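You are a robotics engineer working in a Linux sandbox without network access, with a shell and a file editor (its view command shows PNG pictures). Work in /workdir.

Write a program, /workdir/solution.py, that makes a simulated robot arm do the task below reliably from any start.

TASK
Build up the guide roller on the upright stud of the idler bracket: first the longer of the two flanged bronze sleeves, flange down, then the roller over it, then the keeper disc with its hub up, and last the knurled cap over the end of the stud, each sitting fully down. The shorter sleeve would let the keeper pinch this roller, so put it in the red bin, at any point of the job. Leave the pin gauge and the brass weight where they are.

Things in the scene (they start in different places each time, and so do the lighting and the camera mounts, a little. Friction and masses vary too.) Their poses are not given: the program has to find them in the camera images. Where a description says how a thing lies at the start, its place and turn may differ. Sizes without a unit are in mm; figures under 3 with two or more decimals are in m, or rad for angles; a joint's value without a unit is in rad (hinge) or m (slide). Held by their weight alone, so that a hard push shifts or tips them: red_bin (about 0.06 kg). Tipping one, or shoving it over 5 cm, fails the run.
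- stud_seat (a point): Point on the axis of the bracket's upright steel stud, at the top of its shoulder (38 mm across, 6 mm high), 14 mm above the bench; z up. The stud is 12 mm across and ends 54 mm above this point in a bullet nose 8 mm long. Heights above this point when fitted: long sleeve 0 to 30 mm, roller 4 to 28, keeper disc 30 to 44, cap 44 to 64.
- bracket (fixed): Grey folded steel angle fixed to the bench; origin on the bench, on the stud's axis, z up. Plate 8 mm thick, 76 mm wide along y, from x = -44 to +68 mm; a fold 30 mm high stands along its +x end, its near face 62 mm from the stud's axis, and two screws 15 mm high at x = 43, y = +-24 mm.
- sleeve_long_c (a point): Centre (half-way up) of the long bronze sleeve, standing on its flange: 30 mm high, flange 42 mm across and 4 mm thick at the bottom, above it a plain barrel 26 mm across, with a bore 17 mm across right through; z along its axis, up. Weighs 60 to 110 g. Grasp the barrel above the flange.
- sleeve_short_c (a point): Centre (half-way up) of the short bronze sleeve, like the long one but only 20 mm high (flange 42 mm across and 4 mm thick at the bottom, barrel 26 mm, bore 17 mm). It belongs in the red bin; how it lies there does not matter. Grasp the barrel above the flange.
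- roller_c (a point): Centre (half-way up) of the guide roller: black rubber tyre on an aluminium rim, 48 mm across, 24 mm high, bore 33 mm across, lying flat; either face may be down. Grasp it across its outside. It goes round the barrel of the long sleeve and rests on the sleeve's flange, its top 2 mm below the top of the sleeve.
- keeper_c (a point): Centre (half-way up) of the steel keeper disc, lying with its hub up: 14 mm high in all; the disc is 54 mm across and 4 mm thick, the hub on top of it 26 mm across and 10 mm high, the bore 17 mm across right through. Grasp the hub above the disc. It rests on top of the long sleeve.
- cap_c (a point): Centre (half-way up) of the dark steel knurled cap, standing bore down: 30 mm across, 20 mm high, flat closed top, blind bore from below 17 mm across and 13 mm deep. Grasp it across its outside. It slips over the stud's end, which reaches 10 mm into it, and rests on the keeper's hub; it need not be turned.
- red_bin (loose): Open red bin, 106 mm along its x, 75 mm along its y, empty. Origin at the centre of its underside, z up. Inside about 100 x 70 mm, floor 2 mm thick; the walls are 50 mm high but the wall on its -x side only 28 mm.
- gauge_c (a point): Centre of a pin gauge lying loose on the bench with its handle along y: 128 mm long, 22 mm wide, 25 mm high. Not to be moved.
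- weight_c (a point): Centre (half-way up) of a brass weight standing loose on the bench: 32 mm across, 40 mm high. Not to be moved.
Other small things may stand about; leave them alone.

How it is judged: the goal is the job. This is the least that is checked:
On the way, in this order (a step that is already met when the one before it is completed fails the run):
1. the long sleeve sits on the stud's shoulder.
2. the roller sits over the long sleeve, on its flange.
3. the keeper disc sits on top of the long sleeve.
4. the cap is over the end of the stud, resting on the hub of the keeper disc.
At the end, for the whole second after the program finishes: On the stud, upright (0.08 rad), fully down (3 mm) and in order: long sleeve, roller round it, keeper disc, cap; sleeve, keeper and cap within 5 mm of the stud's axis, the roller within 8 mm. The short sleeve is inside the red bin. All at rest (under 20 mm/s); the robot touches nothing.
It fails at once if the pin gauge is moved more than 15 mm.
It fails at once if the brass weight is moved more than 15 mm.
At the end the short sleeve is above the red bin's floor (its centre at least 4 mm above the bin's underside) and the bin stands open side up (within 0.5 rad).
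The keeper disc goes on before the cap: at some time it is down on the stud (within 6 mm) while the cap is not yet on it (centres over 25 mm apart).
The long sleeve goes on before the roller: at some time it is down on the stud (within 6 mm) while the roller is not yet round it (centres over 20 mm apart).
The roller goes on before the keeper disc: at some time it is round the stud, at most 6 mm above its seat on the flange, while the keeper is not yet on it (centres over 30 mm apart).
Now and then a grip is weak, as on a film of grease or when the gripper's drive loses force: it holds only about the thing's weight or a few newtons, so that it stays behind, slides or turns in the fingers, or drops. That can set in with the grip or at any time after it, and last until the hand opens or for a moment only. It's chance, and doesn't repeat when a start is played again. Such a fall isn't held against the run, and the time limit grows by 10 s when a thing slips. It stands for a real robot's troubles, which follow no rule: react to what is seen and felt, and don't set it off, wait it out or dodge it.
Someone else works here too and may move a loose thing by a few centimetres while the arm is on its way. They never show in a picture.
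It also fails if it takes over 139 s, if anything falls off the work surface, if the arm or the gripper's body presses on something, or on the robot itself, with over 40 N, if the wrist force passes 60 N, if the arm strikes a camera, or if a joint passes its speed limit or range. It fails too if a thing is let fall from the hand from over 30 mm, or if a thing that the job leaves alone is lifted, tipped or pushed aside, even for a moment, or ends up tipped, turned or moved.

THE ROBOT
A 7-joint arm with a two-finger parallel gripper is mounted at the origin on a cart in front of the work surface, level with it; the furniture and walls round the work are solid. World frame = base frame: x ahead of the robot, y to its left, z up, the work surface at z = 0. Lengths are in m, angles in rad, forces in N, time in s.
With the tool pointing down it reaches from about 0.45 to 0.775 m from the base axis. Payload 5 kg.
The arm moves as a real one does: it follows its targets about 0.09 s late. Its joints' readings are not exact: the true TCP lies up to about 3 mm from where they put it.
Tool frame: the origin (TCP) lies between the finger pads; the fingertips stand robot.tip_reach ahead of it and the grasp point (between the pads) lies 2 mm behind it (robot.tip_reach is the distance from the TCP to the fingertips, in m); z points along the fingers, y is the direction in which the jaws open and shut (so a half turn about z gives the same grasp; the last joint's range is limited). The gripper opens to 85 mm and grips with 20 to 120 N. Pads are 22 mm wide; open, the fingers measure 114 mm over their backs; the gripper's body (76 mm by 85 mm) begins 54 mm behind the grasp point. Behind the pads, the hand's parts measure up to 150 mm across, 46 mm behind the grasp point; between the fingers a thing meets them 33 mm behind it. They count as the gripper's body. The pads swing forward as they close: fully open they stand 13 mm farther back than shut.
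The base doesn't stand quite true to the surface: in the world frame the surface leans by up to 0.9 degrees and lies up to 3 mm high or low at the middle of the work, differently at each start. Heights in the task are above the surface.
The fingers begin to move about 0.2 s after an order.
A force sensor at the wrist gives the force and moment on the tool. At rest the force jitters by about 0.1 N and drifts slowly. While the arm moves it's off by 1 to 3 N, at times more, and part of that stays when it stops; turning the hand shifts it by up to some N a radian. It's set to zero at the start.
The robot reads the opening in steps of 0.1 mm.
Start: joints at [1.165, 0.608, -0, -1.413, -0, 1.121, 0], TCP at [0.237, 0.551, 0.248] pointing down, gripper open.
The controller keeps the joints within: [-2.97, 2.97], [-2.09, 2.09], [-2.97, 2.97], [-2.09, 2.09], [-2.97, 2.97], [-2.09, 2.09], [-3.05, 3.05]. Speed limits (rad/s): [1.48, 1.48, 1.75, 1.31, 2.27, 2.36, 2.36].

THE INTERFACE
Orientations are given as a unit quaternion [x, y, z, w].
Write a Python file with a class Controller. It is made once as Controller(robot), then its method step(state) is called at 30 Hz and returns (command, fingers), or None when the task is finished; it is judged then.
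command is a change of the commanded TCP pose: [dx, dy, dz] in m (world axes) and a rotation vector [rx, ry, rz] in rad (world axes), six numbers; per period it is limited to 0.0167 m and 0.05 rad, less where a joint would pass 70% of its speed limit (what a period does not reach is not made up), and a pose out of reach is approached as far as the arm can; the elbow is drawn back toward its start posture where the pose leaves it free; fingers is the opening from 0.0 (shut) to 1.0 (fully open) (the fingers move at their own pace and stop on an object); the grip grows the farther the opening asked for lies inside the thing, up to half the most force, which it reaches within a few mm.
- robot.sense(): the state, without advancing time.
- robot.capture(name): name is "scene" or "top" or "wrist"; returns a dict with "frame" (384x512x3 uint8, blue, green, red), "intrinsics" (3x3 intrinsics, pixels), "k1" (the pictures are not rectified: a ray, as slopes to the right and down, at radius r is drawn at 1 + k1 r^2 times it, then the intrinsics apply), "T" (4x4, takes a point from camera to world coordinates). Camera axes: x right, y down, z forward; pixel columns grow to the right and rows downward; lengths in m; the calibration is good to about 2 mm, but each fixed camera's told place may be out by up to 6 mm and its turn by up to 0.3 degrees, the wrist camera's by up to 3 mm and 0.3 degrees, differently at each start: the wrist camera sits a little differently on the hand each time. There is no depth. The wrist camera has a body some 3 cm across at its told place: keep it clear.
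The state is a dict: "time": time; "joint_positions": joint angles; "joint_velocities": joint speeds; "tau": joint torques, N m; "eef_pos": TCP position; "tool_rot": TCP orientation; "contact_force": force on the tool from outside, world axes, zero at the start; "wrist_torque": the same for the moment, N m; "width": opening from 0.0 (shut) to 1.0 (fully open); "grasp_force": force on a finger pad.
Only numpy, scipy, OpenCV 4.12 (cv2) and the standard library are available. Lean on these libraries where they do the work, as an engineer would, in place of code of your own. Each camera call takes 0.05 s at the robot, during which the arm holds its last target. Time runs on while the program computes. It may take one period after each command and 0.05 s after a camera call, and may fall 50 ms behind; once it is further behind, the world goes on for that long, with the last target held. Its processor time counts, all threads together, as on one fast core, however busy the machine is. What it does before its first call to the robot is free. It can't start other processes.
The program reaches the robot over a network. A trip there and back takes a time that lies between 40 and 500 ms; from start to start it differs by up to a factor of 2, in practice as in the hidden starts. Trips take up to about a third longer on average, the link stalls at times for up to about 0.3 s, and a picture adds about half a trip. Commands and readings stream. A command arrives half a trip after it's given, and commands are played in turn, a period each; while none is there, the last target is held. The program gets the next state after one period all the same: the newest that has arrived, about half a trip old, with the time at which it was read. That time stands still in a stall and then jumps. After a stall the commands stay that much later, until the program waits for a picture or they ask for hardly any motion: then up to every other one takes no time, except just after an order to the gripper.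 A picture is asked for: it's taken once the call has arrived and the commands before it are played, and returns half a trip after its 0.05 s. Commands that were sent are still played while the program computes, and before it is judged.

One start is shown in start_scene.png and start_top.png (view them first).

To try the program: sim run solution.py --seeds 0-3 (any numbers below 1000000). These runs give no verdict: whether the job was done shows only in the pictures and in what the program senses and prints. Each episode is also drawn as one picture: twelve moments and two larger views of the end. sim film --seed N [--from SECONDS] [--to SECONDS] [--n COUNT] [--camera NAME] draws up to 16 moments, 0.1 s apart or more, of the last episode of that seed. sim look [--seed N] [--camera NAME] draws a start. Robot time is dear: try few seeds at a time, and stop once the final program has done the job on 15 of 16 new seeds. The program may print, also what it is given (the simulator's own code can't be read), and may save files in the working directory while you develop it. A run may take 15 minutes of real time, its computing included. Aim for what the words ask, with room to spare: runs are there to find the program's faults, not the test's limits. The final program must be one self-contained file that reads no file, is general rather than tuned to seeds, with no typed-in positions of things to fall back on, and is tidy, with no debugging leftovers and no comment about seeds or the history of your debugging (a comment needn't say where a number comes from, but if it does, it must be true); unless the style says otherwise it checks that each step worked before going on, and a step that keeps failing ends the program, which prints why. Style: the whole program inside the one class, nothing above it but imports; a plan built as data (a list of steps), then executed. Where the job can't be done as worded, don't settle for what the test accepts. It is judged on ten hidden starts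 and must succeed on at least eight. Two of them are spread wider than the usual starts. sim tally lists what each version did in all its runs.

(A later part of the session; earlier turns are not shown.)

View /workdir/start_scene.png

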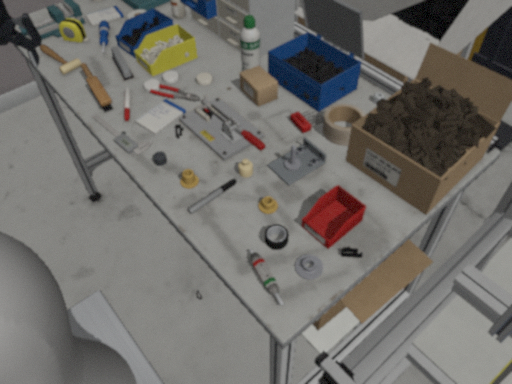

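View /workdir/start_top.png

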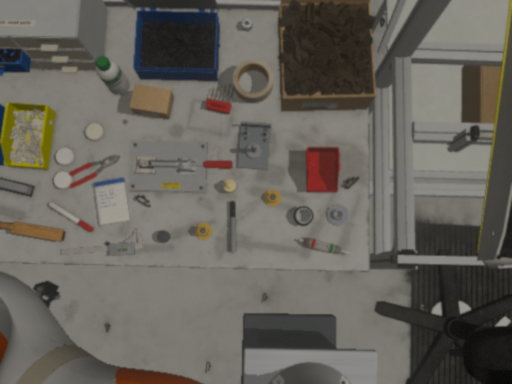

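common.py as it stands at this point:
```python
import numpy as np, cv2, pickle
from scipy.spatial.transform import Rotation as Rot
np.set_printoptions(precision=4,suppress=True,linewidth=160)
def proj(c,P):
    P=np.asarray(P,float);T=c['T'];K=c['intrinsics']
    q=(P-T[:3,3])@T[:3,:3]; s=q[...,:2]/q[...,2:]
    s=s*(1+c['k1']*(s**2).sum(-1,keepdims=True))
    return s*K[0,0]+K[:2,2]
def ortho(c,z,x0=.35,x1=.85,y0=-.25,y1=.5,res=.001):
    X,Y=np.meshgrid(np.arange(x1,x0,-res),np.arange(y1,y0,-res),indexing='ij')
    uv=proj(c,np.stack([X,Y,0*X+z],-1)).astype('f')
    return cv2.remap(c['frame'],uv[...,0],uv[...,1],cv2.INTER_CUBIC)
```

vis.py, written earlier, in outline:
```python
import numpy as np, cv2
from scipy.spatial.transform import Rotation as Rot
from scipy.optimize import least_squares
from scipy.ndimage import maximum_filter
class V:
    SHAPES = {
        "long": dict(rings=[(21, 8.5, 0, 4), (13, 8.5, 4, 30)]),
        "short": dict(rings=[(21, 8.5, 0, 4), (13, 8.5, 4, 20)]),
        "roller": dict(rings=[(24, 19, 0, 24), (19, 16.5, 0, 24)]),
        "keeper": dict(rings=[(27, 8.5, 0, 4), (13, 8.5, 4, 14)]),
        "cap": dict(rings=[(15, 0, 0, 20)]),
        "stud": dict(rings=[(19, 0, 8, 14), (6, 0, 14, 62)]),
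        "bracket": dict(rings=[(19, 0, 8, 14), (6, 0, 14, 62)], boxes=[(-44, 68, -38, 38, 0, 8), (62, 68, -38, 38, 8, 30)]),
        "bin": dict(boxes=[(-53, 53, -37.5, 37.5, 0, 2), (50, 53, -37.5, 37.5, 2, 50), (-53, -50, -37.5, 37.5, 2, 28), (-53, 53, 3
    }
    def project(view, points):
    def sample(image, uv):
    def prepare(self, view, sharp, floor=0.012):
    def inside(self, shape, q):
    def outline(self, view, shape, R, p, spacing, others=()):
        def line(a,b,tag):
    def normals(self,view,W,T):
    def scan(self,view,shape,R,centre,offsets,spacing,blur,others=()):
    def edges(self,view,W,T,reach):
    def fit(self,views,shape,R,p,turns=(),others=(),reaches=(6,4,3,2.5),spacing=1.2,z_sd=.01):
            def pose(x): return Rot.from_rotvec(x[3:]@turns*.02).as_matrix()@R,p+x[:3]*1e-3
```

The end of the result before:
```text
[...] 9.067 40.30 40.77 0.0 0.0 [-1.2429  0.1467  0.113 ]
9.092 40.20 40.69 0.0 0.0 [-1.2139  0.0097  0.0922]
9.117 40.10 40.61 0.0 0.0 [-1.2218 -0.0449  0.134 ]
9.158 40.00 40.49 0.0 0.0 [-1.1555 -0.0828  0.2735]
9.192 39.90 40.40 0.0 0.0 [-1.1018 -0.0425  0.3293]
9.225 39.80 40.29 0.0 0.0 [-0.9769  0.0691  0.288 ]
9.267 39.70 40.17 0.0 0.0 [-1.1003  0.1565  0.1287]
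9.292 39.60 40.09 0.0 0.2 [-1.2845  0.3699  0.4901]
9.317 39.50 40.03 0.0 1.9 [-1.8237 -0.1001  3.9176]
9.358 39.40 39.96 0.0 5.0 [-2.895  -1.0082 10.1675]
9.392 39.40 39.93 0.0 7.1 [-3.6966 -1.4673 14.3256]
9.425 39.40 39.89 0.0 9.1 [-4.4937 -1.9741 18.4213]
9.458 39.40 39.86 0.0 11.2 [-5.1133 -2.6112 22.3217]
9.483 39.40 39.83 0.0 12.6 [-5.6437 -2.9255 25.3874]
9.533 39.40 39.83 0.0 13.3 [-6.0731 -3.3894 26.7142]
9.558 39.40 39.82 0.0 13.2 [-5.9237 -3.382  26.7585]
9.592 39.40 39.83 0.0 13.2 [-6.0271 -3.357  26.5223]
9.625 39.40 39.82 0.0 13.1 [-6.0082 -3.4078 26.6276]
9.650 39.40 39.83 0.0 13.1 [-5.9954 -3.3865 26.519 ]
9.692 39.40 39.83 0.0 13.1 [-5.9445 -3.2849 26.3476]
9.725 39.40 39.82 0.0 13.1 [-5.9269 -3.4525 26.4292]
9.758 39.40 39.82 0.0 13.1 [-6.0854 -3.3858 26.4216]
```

```bash
cd /workdir; cat > t4.py <<'E'
from common import *
from vis import V
from scipy.optimize import least_squares
v=V()
log,pics=pickle.load(open('d/p3.pkl','rb'))
P=dict(roller=(.426,.363),cap=(.388,.304),keeper=(.46,.022),long=(.555,.023),stud=(.638,-.068))
g=np.arange(-.012,.0121,.001); off=np.array([(a,b,0) for a in g for b in g])
obs=[];I=np.eye(3)
for n,c,st,_ in pics:
    v.prepare(c,1);k='long' if n=='yaw' else n;S=v.SHAPES[k];c0=np.r_[P[k],0]
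    p=c0+off[v.scan(c,S,I,c0,off,3,1.5).argmax()];R,p,q=v.fit([c],S,I,p);print(n,p*1e3,q)
    pts,ids,found,o,uv,nn=v.dbg[0]
    obs.append((k,c,Rot.from_quat(st['tool_rot']).as_matrix(),pts[found],ids[found],uv[found],nn[found]))
K=list(P);rid=sorted({(k,*map(float,i)) for k,_,_,_,ids,_,_ in obs for i in ids})
def res(x):
    out=[]
    for k,c,Rt,pts,ids,uv,nn in obs:
        T=c['T'].copy();T[:3,3]+=Rt@x[:3]*1e-3;T[:3,:3]=T[:3,:3]@Rot.from_rotvec(x[3:6]*1e-3).as_matrix()
        dr=np.array([x[21+rid.index((k,*i))] for i in ids]);q=pts.copy();q[:,:2]*=(1+dr/ids[:,0])[:,None]
        j=6+3*K.index(k)
        out.append(((v.project(dict(c,T=T),q+np.r_[P[k],0]+x[j:j+3]*1e-3)-uv)*nn).sum(1))
    return np.concatenate(out+[x[3:6]/3,x[21:]*.5,[x[2]*.1,(x[11]-3.1)*30]])
x=least_squares(res,np.zeros(21+len(rid)),loss='soft_l1',f_scale=.7).x
print('mount',x[:6]);print({k:np.r_[P[k],0]*1e3+x[6+3*i:9+3*i] for i,k in enumerate(K)})
for r,d in zip(rid,x[21:]):print(r,'%.2f'%d)
np.save('d/mount1.npy',x[:6])
E
python3 t4.py
```

```text
roller [426.4066 362.8349   0.705 ] 0.7372093023255814
roller [425.8111 363.1077   1.4595] 0.678082191780822
cap [389.4369 303.8263  -1.1791] 0.958904109589041
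cap [387.9435 304.0186  -1.7711] 0.9662162162162162
keeper [460.463   21.5088  -1.7904] 0.9146666666666666
keeper [459.6534  22.2101   0.3797] 0.8961038961038961
long [555.9614  23.0931  -1.9209] 0.881159420289855
long [554.8074  23.3753  -1.7131] 0.8171091445427728
yaw [557.4119  18.9195  -2.9874] 0.9040697674418605
yaw [554.9314  23.3375  -1.9388] 0.8924418604651163
yaw [558.7277  26.0284  -2.1841] 0.8454810495626822
stud [639.7786 -69.0318  -6.7287] 0.9253112033195021
stud [638.1948 -67.5482  -4.3729] 0.899581589958159
mount [-0.0272  2.1685 -1.8799 11.2042 -5.0007  5.3926]
{'roller': array([428.494 , 362.1371,   4.1223]), 'cap': array([391.5306, 303.2153,   3.1   ]), 'keeper': array([462.7132,  21.2925,   3.9261]), 'long': array([558.0411,  22.5488,   2.1195]), 'stud': array([642.4277, -68.3202,   2.4677])}
('cap', 15.0, -1.0) 0.05
('cap', 15.0, 0.0) -0.56
('cap', 15.0, 20.0) -0.29
('keeper', 8.5, 0.0) 0.14
('keeper', 8.5, 14.0) -0.03
('keeper', 13.0, -1.0) -0.55
('keeper', 13.0, 4.0) -0.32
('keeper', 13.0, 14.0) -0.26
('keeper', 27.0, -1.0) -0.19
('keeper', 27.0, 0.0) -0.50
('keeper', 27.0, 4.0) -0.48
('long', 8.5, 0.0) 0.44
('long', 8.5, 30.0) -0.03
('long', 13.0, -1.0) -0.02
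('long', 13.0, 4.0) -0.38
('long', 13.0, 30.0) -0.39
('long', 21.0, -1.0) -0.40
('long', 21.0, 0.0) -0.69
('long', 21.0, 4.0) -0.23
('roller', 16.5, 0.0) 0.03
('roller', 16.5, 24.0) -0.17
('roller', 19.0, -1.0) -0.01
('roller', 19.0, 24.0) -0.01
('roller', 24.0, -1.0) -0.31
('roller', 24.0, 0.0) -0.79
('roller', 24.0, 24.0) -0.82
('stud', 6.0, -1.0) -0.10
('stud', 6.0, 14.0) -0.28
('stud', 19.0, -1.0) -0.49
('stud', 19.0, 8.0) -0.72
('stud', 19.0, 14.0) -0.57
```

```bash
cd /workdir; cat > t5.py <<'E'
from common import *
from vis import V
from scipy.optimize import least_squares
v=V()
log,pics=pickle.load(open('d/p3.pkl','rb'));x=np.load('d/mount1.npy')
def model(q):
    xf,g,zt,t=q;P=[];T=[]
    for s in(-1,1):
        for a,b in [((xf,s*(g+.5),zt),(xf,s*(g+t-.5),zt)),((xf-4,s*g,zt),(xf-18,s*g,zt)),((xf,s*(g+t),zt-1),(xf,s*(g+t),zt-10))]:
            a,b=np.array(a),np.array(b);P.append(np.linspace(a,b,10));T.append(np.tile((b-a)/np.linalg.norm(b-a),(10,1)))
    return np.vstack(P)*1e-3,np.vstack(T)
for n,c,st,_ in pics[2:10]:
    Rt=Rot.from_quat(st['tool_rot']).as_matrix();T=c['T'];T[:3,3]+=Rt@x[:3]*1e-3;T[:3,:3]=T[:3,:3]@Rot.from_rotvec(x[3:6]*1e-3).as_matrix()
    v.prepare(c,1);q=np.array([10,42.5,4,7.])
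    for reach in (6,4,3,2,2):
        P,Tn=model(q);f,uv,nn,o=v.edges(c,P@Rt.T+st['eef_pos'],Tn@Rt.T,reach)
        r=least_squares(lambda q:np.r_[((v.project(c,model(q)[0]@Rt.T+st['eef_pos'])-uv)*nn).sum(1)[f],(q[2]-4)*100],q,loss='soft_l1');q=r.x
    print(n,q,f.sum(),r.fun[:-1].std(), o.reshape(6,10).mean(1))
im=cv2.resize((255*(c['frame'][200:,100:]/255)**.5).astype('u1'),None,fx=3,fy=3,interpolation=cv2.INTER_CUBIC)
for u in v.project(c,model(q)[0]@Rt.T+st['eef_pos']): cv2.circle(im,tuple(((u-[100,200]+.5)*3).astype(int)),1,(0,255,0),-1)
cv2.imwrite('m.png',im)
E
python3 t5.py
```

View /workdir/m.png

```text
cap [10.5442 43.229   3.9994  5.5553] 29 0.5619735856785795 [-1.4666 -0.9489 -1.2582 -1.5662 -1.3275 -0.8553]
cap [ 7.6899 43.2337  3.9994  7.1264] 45 0.8188392122824224 [ 0.0403 -1.0432 -0.0018  0.1383 -1.6297 -1.9658]
keeper [10.4436 43.2276  3.9994  5.5877] 42 0.7576901360240086 [-0.282  -0.9961 -0.9274 -0.8951 -1.7235 -0.7353]
keeper [ 7.673  43.2333  3.9994  7.1669] 46 0.7260764628436029 [ 0.1844 -0.9861 -0.0016  0.1026 -1.4645 -1.9658]
long [ 7.6716 43.2357  3.9994  7.155 ] 45 0.7226773439873619 [ 0.0706 -0.9867 -0.0044  0.0824 -1.453  -1.9709]
long [ 7.6812 43.2287  3.9994  7.1674] 46 0.780206802189827 [ 0.2285 -1.024   0.0001  0.125  -1.5493 -1.965 ]
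yaw [ 7.6612 43.2584  3.9994  7.0765] 46 0.7231143874308699 [ 0.2312 -1.0083 -0.0023  0.1235 -1.3633 -1.9388]
yaw [ 7.6773 43.2234  3.9994  7.1811] 45 0.7509466031052013 [-0.005  -0.989   0.0178  0.1638 -1.4646 -1.9568]
```

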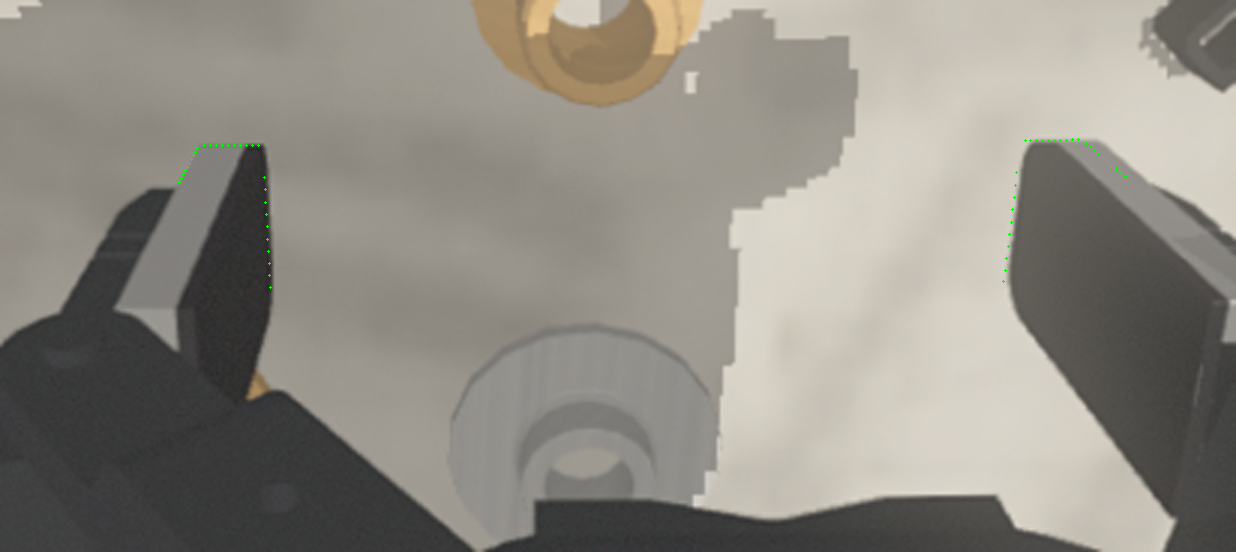

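```bash
cd /workdir; cat > solution.py <<'E'
from types import SimpleNamespace

import cv2
import numpy as np
from scipy.ndimage import maximum_filter
from scipy.optimize import least_squares
from scipy.spatial.transform import Rotation


class Controller:
    """Builds the guide roller on its stud and bins the short sleeve.

    The fixed cameras give rough places; the wrist camera gives exact ones, by fitting the edges
    of the known shapes. Steps are generators that yield one command per period. A pose is a 4x4
    matrix; a thing's origin is the centre of its underside.
    """

    class Failed(Exception):
        """An attempt at a step did not work."""

    # Shapes in mm. Rings are (outer radius, inner radius, bottom, top), with the radii as they
    # show on the faceted, chamfered parts; boxes are (x0, x1, y0, y1, bottom, top).
    STUD = [(18.6, 0, 8, 14), (5.9, 0, 14, 62)]
    SHAPES = {
        "long": dict(rings=[(20.7, 8.5, 0, 4), (12.7, 8.5, 4, 30)], colour="bronze"),
        "short": dict(rings=[(20.7, 8.5, 0, 4), (12.7, 8.5, 4, 20)], colour="bronze"),
        "roller": dict(rings=[(23.4, 19, 0, 24), (19, 16.5, 0, 24)], colour="dark"),
        "keeper": dict(rings=[(26.6, 8.5, 0, 4), (12.7, 8.5, 4, 14)], colour="grey"),
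        "cap": dict(rings=[(14.75, 0, 0, 20)], colour="dark"),
        "stud": dict(rings=STUD, colour="grey"),
        "bracket": dict(rings=STUD, boxes=[(-44, 68, -38, 38, 0, 8), (62, 68, -38, 38, 8, 30)],
                        colour="grey"),
        "bin": dict(boxes=[(-50, 50, -35, 35, 0, 2), (50, 53, -37, 37, 0, 50),
                           (-53, -50, -37, 37, 0, 28), (-53, 53, 35, 37.5, 0, 50),
                           (-53, 53, -37.5, -35, 0, 50)], colour="red"),
        # The ends of the fully open pads, in the tool frame.
        "pads": dict(lines=[((7.7, s * 43.5, 4), (7.7, s * 48.5, 4)) for s in (-1, 1)]
                     + [((4, s * 43.2, 4), (-9, s * 43.2, 4)) for s in (-1, 1)]),
    }
    # Width gripped, height of the fingertips above the underside, overall height and radius.
    PARTS = {
        "long": SimpleNamespace(width=0.026, tips=0.014, height=0.030, radius=0.021),
        "short": SimpleNamespace(width=0.026, tips=0.008, height=0.020, radius=0.021),
        "roller": SimpleNamespace(width=0.048, tips=0.008, height=0.024, radius=0.024),
        "keeper": SimpleNamespace(width=0.026, tips=0.006, height=0.014, radius=0.027),
        "cap": SimpleNamespace(width=0.030, tips=0.005, height=0.020, radius=0.015),
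    }
    PERIOD = 1 / 30
    STROKE = 0.085
    STUD_TOP = 0.068
    CARRY = 0.082                       # underside of a carried part above the bench
    TRAVEL = 0.110                      # TCP height of the empty hand
    AREA = (0.31, 0.76, -0.17, 0.48)    # x and y range of the bench that the arm can serve
    GOOD_FIT = 0.6                      # share of a shape's edges that must be found
    ATTEMPTS = 4

    def __init__(self, robot):
        self.robot = robot
        # seat: height of the fitted part's underside above the bench; around: what guides it.
        self.plan = [
            (self.survey, {}),
            (self.measure_stud, {}),
            (self.discard, dict(name="short")),
            (self.mount, dict(name="long", seat=0.014, around="stud")),
            (self.mount, dict(name="roller", seat=0.018, around="long")),
            (self.mount, dict(name="keeper", seat=0.044, around="stud")),
            (self.mount, dict(name="cap", seat=0.058, around="stud")),
        ]
        self.state = None
        self.target = None              # commanded TCP pose
        self.fingers = 1.0
        self.camera = None              # told pose of the wrist camera in the tool frame
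        self.camera_shift = np.zeros(3)
        self.poses = {}                 # where each thing was last seen
        self.fitted = []
        self.held = None
        self.clutter = None
        self.script = self.execute()

    def step(self, state):
        self.state = state
        if self.target is None:
            self.target = self.tool()
        command = next(self.script, None)
        return None if command is None else (command, self.fingers)

    def execute(self):
        for action, arguments in self.plan:
            label = " ".join([action.__name__, arguments.get("name", "")]).strip()
            for _ in range(self.ATTEMPTS):
                try:
                    yield from action(**arguments)
                    break
                except self.Failed as reason:
                    self.say(f"{label}: {reason}")
            else:
                self.say(f"stopping: {label} failed {self.ATTEMPTS} times")
                return
            self.say(f"{label}: done")

    def say(self, text):
        print(f"{self.state['time']:6.1f} s  {text}")

    # ---------------------------------------------------------------- steps

    def survey(self):
        """Find everything roughly in the two fixed cameras."""
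        top, scene = self.picture("top"), self.picture("scene")
        self.poses = {}
        for name in ("bin", "bracket"):
            turns = [self.pose(turn=(0, 0, a)) for a in np.arange(-0.6, 0.61, 0.15)]
            self.poses[name] = self.find_roughly(name, [top], turns, 0.004)
        for name in ("long", "short", "roller", "cap", "keeper"):
            self.poses[name] = self.find_roughly(name, [top, scene], [self.pose()], 0.0025)
        self.map_clutter(top)
        yield from self.wait(self.PERIOD)

    def measure_stud(self):
        """Calibrate the wrist camera on the pads and triangulate the stud."""
        self.fingers = 1.0
        rough = self.poses["bracket"]
        yaw = self.heading(rough) - np.pi / 2
        views = []
        for offset in ((-0.03, 0.05, 0.125), (0, 0, 0.10)):
            yield from self.move(self.over(rough, yaw, offset))
            views.append(self.picture("wrist"))
        self.calibrate(views)
        stud = self.find_near("stud", views[0], [rough], 0.03)
        stud, quality = self.fit("stud", views, stud, scale=True)
        if quality < self.GOOD_FIT:
            raise self.Failed("the stud is not where the top camera saw it")
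        self.clutter.origin += stud[:2, 3] - rough[:2, 3]
        self.poses["stud"] = self.poses["bracket"] = stud

    def discard(self, name):
        """Put a part in the bin, with the jaws along the bin's length."""
        yield from self.pick(name)
        box = self.poses["bin"]
        yaw = self.heading(box) - np.pi / 2
        yield from self.move(self.over(box, yaw, (-0.04, 0, 0.17)))
        view = self.picture("wrist")
        grip = self.check_grip(name, view)
        hand = self.hand(view) + [(self.SHAPES[name], view.tool @ grip)]
        box[2, 3] = self.poses["stud"][2, 3]
        turns = [box @ self.pose(turn=(0, 0, a)) for a in np.arange(-0.3, 0.31, 0.1)]
        box = self.find_near("bin", view, turns, 0.05, hand, 0.003)
        box, quality = self.fit("bin", [view], box, [(0, 0, 1)], hand, slack=0.001)
        if quality < self.GOOD_FIT / 2:
            raise self.Failed("the bin is not in sight")
        self.poses["bin"] = box
        place = box @ self.pose((0.004, 0, 0.008))
        yaw = self.heading(box) - np.pi / 2
        yield from self.move(self.holding(place, self.CARRY - 0.015, yaw, grip))
        yield from self.lower(self.holding(place, 0, yaw, grip)[2, 3], 0.06)
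        yield from self.release(name, 0.008)
        self.poses[name] = place
        yield from self.move(self.raised(0.13))
        view = self.picture("wrist")
        floor = self.grid(0.033, 0.002) * (1.45, 1, 1) + (0, 0, 0.008)
        if self.colour_at(view, "bronze", self.apply(box, floor)).mean() < 0.08:
            raise self.Failed("it is not in the bin")
        del self.poses[name]

    def mount(self, name, seat, around):
        """Thread a part over the stud, set it on its seat and check that it sits there."""
        yield from self.pick(name)
        stud = self.poses["stud"]
        place = self.pose((*self.poses[around][:2, 3], stud[2, 3] + seat))
        yaw = self.heading(stud) - np.pi / 2
        yield from self.move(self.holding(place, self.CARRY - seat, yaw, self.held.grip))
        grip = self.check_grip(name, self.picture("wrist"))
        yield from self.move(self.holding(place, self.STUD_TOP + 0.004 - seat, yaw, grip))
        # Creep where a misplaced bore would first touch, and onto the seat.
        entry = self.STUD_TOP - 0.004 if around == "stud" else seat + 0.026
        down = self.holding(place, 0, yaw, grip)[2, 3]
        for height, speed in ((entry - seat + 0.003, 0.04), (entry - seat - 0.004, 0.006),
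                              (0.004, 0.04), (0.001, 0.005)):
            if not (yield from self.lower(down + max(height, 0.001), speed)):
                break
        if self.tool()[2, 3] > down + 0.0045:
            yield from self.move(self.raised(down + self.CARRY - seat))
            raise self.Failed("it caught on the way down")
        yield from self.release(name, 0.016)
        self.poses[name] = place
        yield from self.move(self.raised(self.TRAVEL))
        view = self.picture("wrist")
        others = self.hand(view) + self.stack()
        seen = self.find_near(name, view, [place], 0.006, others, 0.001)
        seen, quality = self.fit(name, [view], seen, others=others)
        if quality < self.GOOD_FIT or abs(seen[2, 3] - place[2, 3]) > 0.005:
            raise self.Failed("it is not on its seat")
        seen[2, 3] = place[2, 3]
        self.poses[name] = self.fit(name, [view], seen, others=others, slack=0.0001)[0]
        self.fitted.append(name)

    # ---------------------------------------------------------------- handling

    def pick(self, name):
        """Locate a part from two sides, grip it and lift it to carrying height."""
        if self.held:
            return
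        part = self.PARTS[name]
        opening = part.width + 0.018
        self.fingers = opening / self.STROKE
        yield from self.move(self.raised(self.TRAVEL))
        for _ in range(self.ATTEMPTS):
            expected = self.poses[name]
            yaw = self.free_yaw(name, opening)
            sides = [self.over(expected, yaw, (-0.03, y, self.TRAVEL)) for y in (0.05, -0.045)]
            yield from self.move(min(sides, key=lambda p: abs(np.hypot(*p[:2, 3]) - 0.58)))
            first = self.picture("wrist")
            seen = self.poses[name] = self.identify(name, first)
            if self.distance(seen, expected) > 0.02:
                continue
            yield from self.move(self.over(seen, yaw, (0, 0, 0.085)))
            second = self.picture("wrist")
            again = self.poses[name] = self.identify(name, second)
            if self.distance(again, seen) < 0.004:
                break
        else:
            raise self.Failed("it keeps moving")
        seen = self.poses[name] = self.fit(name, [first, second], again, scale=True)[0]
        grasp = self.over(seen, yaw, (0, 0, seen[2, 3] + part.tips + self.tips(part.width)))
        yield from self.move(self.over(seen, yaw, (0, 0, seen[2, 3] + part.height + 0.022)), settle=False)
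        if not (yield from self.lower(grasp[2, 3], 0.05)):
            raise self.Failed("the fingers met something on the way down")
        self.fingers = (part.width - 0.014) / self.STROKE
        yield from self.await_fingers()
        if abs(self.opening() - part.width) > 0.006:
            yield from self.release(name, 0.018)
            raise self.Failed("the fingers missed it")
        self.held = SimpleNamespace(name=name, width=self.opening(), grip=np.linalg.inv(grasp) @ seen)
        yield from self.move(self.raised(grasp[2, 3] + self.CARRY))
        self.check_grip(name, self.picture("wrist"))

    def check_grip(self, name, view):
        """Measure the held part's pose in the tool frame."""
        hand = self.hand(view)
        grip = self.held.grip.copy()
        grip[1, 3] = 0
        pose = self.find_near(name, view, [view.tool @ grip], 0.005, hand, 0.001)
        pose, quality = self.fit(name, [view], pose, [view.tool[:3, 1]], hand)
        if quality < self.GOOD_FIT:
            raise self.Failed("it has shifted in the fingers")
        self.held.grip = np.linalg.inv(view.tool) @ pose
        return self.held.grip

    def release(self, name, gap):
        self.held = None
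        self.fingers = (self.PARTS[name].width + gap) / self.STROKE
        yield from self.await_fingers()

    def holding(self, place, height, yaw, grip):
        """The tool pose that holds the gripped part at a height above a place."""
        tool = self.over(place, yaw, (0, 0, 0))
        tool[:3, 3] = place[:3, 3] + (0, 0, height) - tool[:3, :3] @ grip[:3, 3]
        return tool

    def free_yaw(self, name, opening):
        """The turn of the hand that leaves the fingers most room round a part."""
        yaws = -np.pi / 2 + np.radians(np.arange(-45, 136, 15))
        along, across = np.meshgrid(np.linspace(-0.012, 0.012, 5), np.linspace(0, 0.02, 5) + opening / 2)
        pad = np.c_[along.ravel(), across.ravel(), np.zeros(25)]
        costs = []
        for yaw in yaws:
            points = self.apply(self.over(self.poses[name], yaw, (0, 0, 0)), np.r_[pad, -pad])[:, :2]
            cells = (points - self.clutter.origin) / self.clutter.cell
            cost = self.sample(self.clutter.near, cells[None]).max()
            for other, part in self.PARTS.items():
                if other != name and other in self.poses:
                    gap = np.linalg.norm(points - self.poses[other][:2, 3], axis=1).min() - part.radius
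                    cost = max(cost, 1 - gap / 0.02)
            costs.append(cost + 0.1 * abs(yaw + np.pi / 2))
        return yaws[np.argmin(costs)]

    # ---------------------------------------------------------------- motion

    def tool(self):
        return self.pose(self.state["eef_pos"], Rotation.from_quat(self.state["tool_rot"]).as_rotvec())

    def opening(self):
        return self.state["width"] * self.STROKE

    def tips(self, opening):
        """How far the fingertips stand ahead of the TCP at an opening."""
        return self.robot.tip_reach - 0.013 * (opening / self.STROKE) ** 3

    def over(self, pose, yaw, offset):
        """A downward tool pose, offset along its own x and y from a place, at a world height."""
        tool = self.pose(pose[:3, 3], (0, 0, yaw)) @ self.pose(turn=(np.pi, 0, 0))
        tool[:3, 3] = self.apply(tool, np.array(offset))
        tool[2, 3] = offset[2]
        return tool

    def raised(self, height):
        pose = self.target.copy()
        pose[2, 3] = max(height, pose[2, 3])
        return pose

    def command(self, change):
        """Send one change of the commanded pose, and watch for the loss of a held part."""
        self.target = self.pose(self.target[:3, 3] + change[:3], change[3:]) @ self.pose(
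            turn=Rotation.from_matrix(self.target[:3, :3]).as_rotvec())
        yield change
        if self.held and self.opening() < self.held.width - 0.006:
            name, self.held = self.held.name, None
            raise self.Failed("it slipped from the fingers")

    def wait(self, seconds):
        for _ in range(round(seconds / self.PERIOD)):
            yield from self.command(np.zeros(6))

    def move(self, goal, speed=0.25, settle=True):
        """Move in a straight line; what the joint limits withheld is made up in a second pass."""
        for _ in range(2):
            change = self.difference(goal, self.target)
            length, angle = np.linalg.norm(change[:3]), np.linalg.norm(change[3:])
            if length < 1e-4 and angle < 1e-3:
                return
            duration = max(np.pi / 2 * max(length / speed, angle / 1.4), np.sqrt(length / 0.25), 0.2)
            phase = np.linspace(0, np.pi, int(duration / self.PERIOD) + 2)
            for share in np.diff(-np.cos(phase)) / 2:
                yield from self.command(change * share)
            if not settle or (yield from self.settle()):
                return
            self.target = self.tool()

    def settle(self):
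        """Wait for the arm to come to rest; tell whether it reached the commanded pose."""
        deadline = self.state["time"] + 1.2
        while self.state["time"] < deadline:
            yield from self.command(np.zeros(6))
            error = self.difference(self.target, self.tool())
            if (np.linalg.norm(error[:3]) < 0.0003 and np.linalg.norm(error[3:]) < 0.003
                    and np.abs(self.state["joint_velocities"]).max() < 0.01):
                return True
        return False

    def lower(self, height, speed):
        """Go straight down to a TCP height; on contact, unload and return False.

        The command never leads the arm by more than a fixed time's travel, which bounds the force
        that builds up before the contact is felt, however late the link is.
        """
        rest = self.state["contact_force"].copy()
        limit = 5 if speed < 0.01 else 9
        deadline = self.state["time"] + 3 + 3 * abs(self.target[2, 3] - height) / speed
        while self.state["eef_pos"][2] > height + 0.0003:
            if (np.linalg.norm(self.state["contact_force"] - rest) > limit
                    or self.state["time"] > deadline):
                back = self.state["eef_pos"][2] + 0.0005 - self.target[2, 3]
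                yield from self.command(np.array([0, 0, back, 0, 0, 0]))
                yield from self.settle()
                return False
            lead = self.state["eef_pos"][2] - self.target[2, 3]
            drop = max(0, min(speed * self.PERIOD, 0.18 * speed - lead, self.target[2, 3] - height))
            yield from self.command(np.array([0, 0, -drop, 0, 0, 0]))
        return True

    def await_fingers(self):
        """Wait until the fingers have moved and stopped."""
        start, since, last = self.state, self.state["time"], self.opening()
        while self.state["time"] < start["time"] + 1.5:
            yield from self.command(np.zeros(6))
            if abs(self.opening() - last) > 0.0003:
                since, last = self.state["time"], self.opening()
            elif abs(self.state["width"] - start["width"]) > 0.02 and self.state["time"] > since + 0.12:
                return

    # ---------------------------------------------------------------- geometry

    @staticmethod
    def pose(position=(0, 0, 0), turn=(0, 0, 0)):
        pose = np.eye(4)
        pose[:3, :3] = Rotation.from_rotvec(turn).as_matrix()
        pose[:3, 3] = position
        return pose

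    @staticmethod
    def apply(pose, points):
        return points @ pose[:3, :3].T + pose[:3, 3]

    @staticmethod
    def difference(goal, start):
        turn = Rotation.from_matrix(goal[:3, :3] @ start[:3, :3].T).as_rotvec()
        return np.r_[goal[:3, 3] - start[:3, 3], turn]

    @staticmethod
    def distance(a, b):
        return np.linalg.norm(a[:2, 3] - b[:2, 3])

    @staticmethod
    def heading(pose):
        return np.arctan2(pose[1, 0], pose[0, 0])

    @staticmethod
    def grid(reach, pitch):
        x, y = np.meshgrid(*[np.arange(-reach, reach + pitch / 2, pitch)] * 2)
        return np.c_[x.ravel(), y.ravel(), np.zeros(x.size)]

    def stack(self):
        """The stud and what is on it, as things that may hide edges."""
        return [(self.SHAPES[name], self.poses[name]) for name in ["stud"] + self.fitted]

    def hand(self, view):
        """The fingers and the palm, as things that may hide edges."""
        half, tip = view.opening * 500, self.tips(view.opening) * 1000
        boxes = [(-38, 38, -42, 42, -70, -48)]
        for side in (-1, 1):
            for depth, near, far, ahead in ((12, 0, 9, tip), (9, 7, 17, tip - 8), (21, 3, 34, tip - 40)):
                boxes.append((-depth, depth, *sorted((side * (half + near), side * (half + far))), -55, ahead))
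        return [(dict(boxes=boxes), view.tool)]

    @staticmethod
    def inside(shape, points):
        x, y, z = np.moveaxis(points, -1, 0)
        radius, skin = np.hypot(x, y), 0.15
        hit = np.zeros(x.shape, bool)
        for outer, inner, low, high in shape.get("rings", ()):
            hit |= (radius < outer - skin) & (radius > inner - skin) & (z > low + skin) & (z < high - skin)
        for x0, x1, y0, y1, low, high in shape.get("boxes", ()):
            hit |= ((x > x0 + skin) & (x < x1 - skin) & (y > y0 + skin) & (y < y1 - skin)
                    & (z > low + skin) & (z < high - skin))
        return hit

    def outline(self, name, view, pose, spacing, others=()):
        """Points (m) and tangents, in the thing's frame, along the edges that the camera sees."""
        shape = self.SHAPES[name]
        rings = shape.get("rings", ())
        eye = self.apply(np.linalg.inv(pose), view.T[:3, 3]) * 1000
        points, tangents = [], []
        circles = {(r, z) for ring in rings for r in ring[:2] if r for z in ring[2:]}
        for radius, z in sorted(circles):
            joint = sum(radius == ring[1] and z in ring[2:] for ring in rings) > 1
            nose = rings is self.STUD and z == rings[-1][3]
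            if not (joint or nose):
                a = np.linspace(0, 2 * np.pi, int(2 * np.pi * radius / spacing), endpoint=False)
                points.append(np.c_[radius * np.cos(a), radius * np.sin(a), np.full(len(a), z)])
                tangents.append(np.c_[-np.sin(a), np.cos(a), np.zeros(len(a))])
        lines = list(shape.get("lines", ()))
        for radius, _, low, high in rings:
            if np.hypot(*eye[:2]) > 2 * radius:
                for side in (-1, 1):
                    a = np.arctan2(eye[1], eye[0]) + side * np.arccos(radius / np.hypot(*eye[:2]))
                    lines.append([(radius * np.cos(a), radius * np.sin(a), z) for z in (low, high)])
        for x0, x1, y0, y1, _, high in shape.get("boxes", ()):
            corners = [(x0, y0, high), (x1, y0, high), (x1, y1, high), (x0, y1, high)]
            lines += [(corners[k - 1], corners[k]) for k in range(4)]
        for start, end in np.array(lines, float):
            length = np.linalg.norm(end - start)
            count = int(length / spacing)
            points.append(np.linspace(start, end, 2 * count + 1)[1::2])
            tangents.append(np.tile((end - start) / length, (count, 1)))
        points, tangents = np.vstack(points), np.vstack(tangents)
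        rays = (eye - points) / np.linalg.norm(eye - points, axis=1, keepdims=True)
        path = points[:, None] + rays[:, None] * np.r_[0.7:6:0.7, 6:75:1.5][:, None]
        hidden = self.inside(shape, path).any(1)
        for other, place in others:
            hidden |= self.inside(other, self.apply(np.linalg.inv(place) @ pose, path / 1000) * 1000).any(1)
        return points[~hidden] / 1000, tangents[~hidden]

    # ---------------------------------------------------------------- vision

    def picture(self, camera):
        """Capture a view, with its edge and colour maps."""
        shot = self.robot.capture(camera)
        view = SimpleNamespace(T=np.array(shot["T"]), K=shot["intrinsics"], k1=shot["k1"], frame=shot["frame"])
        if camera == "wrist":
            if self.camera is None:
                self.camera = np.linalg.inv(self.tool()) @ view.T
            view.tool, view.opening = view.T @ np.linalg.inv(self.camera), self.opening()
            view.T[:3, 3] += view.tool[:3, :3] @ self.camera_shift
        return self.analyse(view, 1.5 if camera == "wrist" else 0.5)

    @staticmethod
    def analyse(view, blur):
        level = view.frame.astype(np.float32) + 12
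        blue, green, red = np.moveaxis(np.log(level), -1, 0)
        grey = cv2.GaussianBlur(level.mean(2), (0, 0), 0.6)
        tint = cv2.GaussianBlur(np.dstack([red - blue, green - (red + blue) / 2]), (0, 0), 0.9)
        gain = np.dstack([1 / cv2.GaussianBlur(grey, (0, 0), 3), np.full_like(tint, 2)]) / 8
        gx, gy = (cv2.Sobel(np.dstack([grey, tint]), -1, *d) * gain for d in ((1, 0), (0, 1)))
        xx, yy, xy = (gx * gx).sum(2), (gy * gy).sum(2), (gx * gy).sum(2)
        view.tensor = np.dstack([xx, yy, xy])
        # Edge direction as a doubled angle, the same length for faint edges as for strong ones.
        view.edges = cv2.GaussianBlur(np.dstack([xx - yy, 2 * xy]) / (xx + yy + 0.012 ** 2)[..., None], (0, 0), blur)

        def ramp(value, low, high, percentile=50):
            return np.clip((value - np.percentile(value[::4, ::4], percentile) - low) / (high - low), 0, 1)

        yellow, reddish = (red + green) / 2 - blue, red - green
        neutral = 1 - np.maximum(ramp(yellow, 0.15, 0.3), ramp(reddish, 0.15, 0.3))
        view.colours = dict(red=ramp(reddish, 0.6, 0.9), grey=neutral,
                            bronze=ramp(yellow, 0.3, 0.5) * (1 - ramp(reddish, 0.45, 0.7)),
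                            dark=ramp(-np.log(grey), 0.25, 0.55, 25) * neutral)
        return view

    @staticmethod
    def project(view, points):
        local = (points - view.T[:3, 3].astype(points.dtype)) @ view.T[:3, :3].astype(points.dtype)
        x, y = local[..., 0] / local[..., 2], local[..., 1] / local[..., 2]
        gain = 1 + float(view.k1) * np.minimum(x * x + y * y, 2)
        (fx, _, cx), (_, fy, cy) = view.K[:2].tolist()
        return np.stack([x * gain * fx + cx, y * gain * fy + cy], -1)

    @staticmethod
    def sample(image, pixels):
        return cv2.remap(image, pixels.astype(np.float32), None, cv2.INTER_LINEAR)

    def colour_at(self, view, colour, points):
        return self.sample(view.colours[colour].astype(np.float32), self.project(view, np.atleast_2d(points.T).T.reshape(-1, points.shape[-2], 3)))

    def normals(self, view, pose, points, tangents):
        pixels = self.project(view, self.apply(pose, points))
        along = self.project(view, self.apply(pose, points + 1e-4 * tangents)) - pixels
        return pixels, along[:, ::-1] * (-1, 1) / np.linalg.norm(along, axis=1, keepdims=True)

    def score(self, name, view, pose, shifts, spacing, others=()):
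        """How well the shape's colour and edges match the picture, for each shift of a pose."""
        shape, shifts = self.SHAPES[name], shifts.astype(np.float32)[:, None]
        scores = np.ones(len(shifts), np.float32)
        if "colour" in shape:
            a = np.linspace(0, 2 * np.pi, 12, endpoint=False)
            outer, inner, _, top = shape.get("rings", [(40, 0, 0, 2)])[0]
            face = np.c_[np.cos(a), np.sin(a), np.zeros(12)] * (outer + inner) / 2 + (0, 0, top)
            face = self.apply(pose, face / 1000).astype(np.float32)
            scores = np.minimum(self.colour_at(view, shape["colour"], face + shifts).mean(1) / 0.6, 1)
        likely = scores > 0.3
        points, tangents = self.outline(name, view, pose, spacing, others)
        if len(points) < 8 or not likely.any():
            return np.zeros_like(scores)
        nx, ny = self.normals(view, pose, points, tangents)[1].T
        wanted = np.c_[nx * nx - ny * ny, 2 * nx * ny].ravel().astype(np.float32) / len(points)
        pixels = self.project(view, self.apply(pose, points).astype(np.float32) + shifts[likely])
        scores[likely] *= self.sample(view.edges, pixels).reshape(len(pixels), -1) @ wanted
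        return scores * likely

    def find_roughly(self, name, views, turns, pitch):
        """Search the whole bench for a thing, away from the things already found."""
        x0, x1, y0, y1 = self.AREA
        cells = np.stack(np.meshgrid(np.arange(x0, x1, pitch), np.arange(y0, y1, pitch), 0, indexing="ij"), -1)[:, :, 0]
        free = np.ones(cells.shape[:2], bool)
        for other, pose in self.poses.items():
            if other != name:
                free &= np.linalg.norm(cells - pose[:3, 3], axis=-1) > (0.03 if other in self.PARTS else 0.05)
        best, tile = (0, None), int(0.23 / pitch)
        for turn in turns:
            maps = np.zeros((len(views), *free.shape))
            for k, i, j in np.ndindex(len(views), -(-free.shape[0] // tile), -(-free.shape[1] // tile)):
                window = np.s_[i * tile:(i + 1) * tile, j * tile:(j + 1) * tile]
                centre = cells[window].mean((0, 1))
                scores = self.score(name, views[k], self.pose(centre) @ turn, cells[window].reshape(-1, 3) - centre, 2000 * pitch)
                maps[k][window] = scores.reshape(free[window].shape)
            # The cameras' calibrations disagree by a few cells.
            total = (maps[0] + sum(maximum_filter(m, 11) for m in maps[1:])) * free / len(views)
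            if total.max() > best[0]:
                best = total.max(), self.pose(cells.reshape(-1, 3)[total.argmax()]) @ turn
        if best[0] < 0.2:
            raise self.Failed(f"cannot find the {name}")
        return best[1]

    def find_near(self, name, view, guesses, reach, others=(), pitch=0.0015):
        """The best match within a reach of any of the guessed poses."""
        shifts = self.grid(reach, pitch)
        scores = np.array([self.score(name, view, pose, shifts, 2000 * pitch, others) for pose in guesses])
        guess, shift = np.unravel_index(scores.argmax(), scores.shape)
        return self.pose(shifts[shift]) @ guesses[guess]

    def identify(self, name, view):
        """Find a part near its expected place in a wrist view."""
        hand = self.hand(view)
        pose = self.find_near(name, view, [self.poses[name]], 0.054)
        pose, quality = self.fit(name, [view], pose, others=hand)
        if quality < self.GOOD_FIT:
            raise self.Failed("it is not in sight")
        return pose

    def nearest_edges(self, view, pose, points, tangents, reach):
        """For each outline point, the picture's edge along its normal, within a reach in pixels."""
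        pixels, normals = self.normals(view, pose, points, tangents)
        steps = np.arange(-reach - 1, reach + 1.1, 0.5)
        xx, yy, xy = np.moveaxis(self.sample(view.tensor, pixels[:, None] + normals[:, None] * steps[:, None]), -1, 0)
        nx, ny = normals[:, :1], normals[:, 1:]
        strength = np.sqrt(np.maximum(xx * nx * nx + yy * ny * ny + 2 * xy * nx * ny, 0))
        peak = (strength == maximum_filter(strength, (1, 3))) & (strength > 0.012) & (strength ** 2 > 0.8 * (xx + yy))
        merit = (peak * np.minimum(strength, 0.06) * np.exp(-(1.3 * steps / reach) ** 2))[:, 2:-2]
        index = merit.argmax(1) + 2
        before, at, after = np.take_along_axis(strength, index[:, None] + (-2, 0, 2), 1).T
        offset = steps[index] + np.clip((before - after) / 2 / np.minimum(before - 2 * at + after, -1e-6), -0.5, 0.5)
        found = merit.any(1)
        return points[found], (pixels + normals * offset[:, None])[found], normals[found]

    def fit(self, name, views, pose, axes=(), others=(), scale=False, slack=0.02):
        """Refine a pose on the edges in some views; return it and the share of edges found.

        The pose may also turn about the given axes, and its height is held within about `slack`.
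        With `scale` the shape's size is left free, so that depth comes from parallax alone.
        """
        axes, height, size = np.reshape(axes, (-1, 3)), pose[2, 3], 0

        def moved(x):
            result = self.pose(turn=0.02 * x[4:] @ axes) @ pose
            result[:3, 3] = pose[:3, 3] + x[:3] / 1000
            return result

        def grown(points, percent):
            return points * (1 + percent / 100 * np.array([scale, scale, 0]))

        def misfit(x):
            trial = moved(x)
            errors = [((self.project(view, self.apply(trial, grown(points, x[3]))) - pixels) * normals).sum(1)
                      for view, (points, pixels, normals) in zip(views, matches)]
            return np.concatenate(errors)

        def residuals(x):
            robust = np.arcsinh(misfit(x) * 4 / reach) * reach / 4
            robust = np.sign(robust) * np.sqrt(np.log1p((misfit(x) * 4 / reach) ** 2)) * reach / 4
            return np.r_[robust, (pose[2, 3] + x[2] / 1000 - height) / slack, size + x[3], 0.02 * x]

        for reach in (6, 4, 3, 2.5):
            if reach in (6, 3):
                outlines = [self.outline(name, view, pose, 1.2, others) for view in views]
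                if min(len(points) for points, _ in outlines) < 8:
                    return pose, 0
            matches = [self.nearest_edges(view, pose, grown(points, size), tangents, reach)
                       for view, (points, tangents) in zip(views, outlines)]
            x = least_squares(residuals, np.zeros(4 + len(axes)), max_nfev=6).x
            quality = (np.abs(misfit(x)) < 1.2).sum() / sum(len(points) for points, _ in outlines)
            pose, size = moved(x), size + x[3]
        return pose, quality

    def calibrate(self, views):
        """Correct the wrist camera's told place so that it sees the open pads where they are."""
        shifts = np.vstack([self.grid(0.004, 0.0005) + (0, 0, z) for z in np.arange(-0.004, 0.0041, 0.001)])
        local = [SimpleNamespace(**{**vars(view), "T": np.linalg.inv(view.tool) @ view.T}) for view in views]
        scores = sum(self.score("pads", view, self.pose(), shifts, 1) for view in local)
        pads, quality = self.fit("pads", local, self.pose(shifts[scores.argmax()]))
        if quality > self.GOOD_FIT:
            self.camera_shift -= pads[:3, 3]
            for view in views:
                view.T[:3, 3] -= view.tool[:3, :3] @ pads[:3, 3]

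    def map_clutter(self, view):
        """Map how near each place on the bench is to anything but the parts (1 at it, 0 when clear)."""
        x0, x1, y0, y1 = self.AREA
        cell = 0.002
        cells = np.stack(np.meshgrid(np.arange(x0, x1, cell), np.arange(y0, y1, cell), 0.012), -1)[:, :, 0]
        taken = self.sample(view.tensor, self.project(view, cells))[..., :2].sum(-1) > 0.06 ** 2
        for name, part in self.PARTS.items():
            taken &= np.linalg.norm(cells[..., :2] - self.poses[name][:2, 3], axis=-1) > part.radius + 0.01
        gap = cv2.distanceTransform((~taken).astype(np.uint8), cv2.DIST_L2, 3) * cell
        self.clutter = SimpleNamespace(near=np.clip(1 - gap / 0.02, 0, 1), origin=np.array([x0, y0]), cell=cell)
E
cat > t6.py <<'E'
from common import *
import glob,time
from solution import Controller
class Rb:
    tip_reach=.017
    def capture(s,c): return s.d[c]
out=[]
for f in sorted(glob.glob('d/fix_*')):
    r=Rb();r.d=pickle.load(open(f,'rb'));c=Controller(r);t=time.process_time();c.target=np.eye(4)
    next(c.survey());print('%.2f'%(time.process_time()-t),end=' ')
    im=ortho(r.d['top'],.01,.3,.8,-.2,.5,.0014)[:357,:500].copy()
    px=lambda p:(int((.5-p[1])/.0014),int((.8-p[0])/.0014))
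    ij=np.argwhere(c.clutter.near>.95)
    for j,i in ij: im[px(c.clutter.origin+np.array([i,j])*.002)[::-1]]=(255,0,255)
    for k,p in c.poses.items():
        cv2.putText(im,k[:2],px(p[:3,3]),0,.6,(0,255,0),2)
        if k in c.PARTS:
            y=c.free_yaw(k,c.PARTS[k].width+.018);d=np.array([-np.sin(y),np.cos(y),0])*(c.PARTS[k].width/2+.024)
        else: d=p[:3,0]*.05
        cv2.line(im,px(p[:3,3]-d),px(p[:3,3]+d),(255,255,0))
    out.append(im)
cv2.imwrite('m.png',np.vstack([np.hstack(out[i:i+4]) for i in range(0,16,4)]))
E
python3 t6.py
```

View /workdir/m.png

```text
6.61 5.97 7.07 6.60 6.04 6.31 6.14 7.11 5.90 5.72 6.57 6.89 5.51 5.38 5.70 6.58
```

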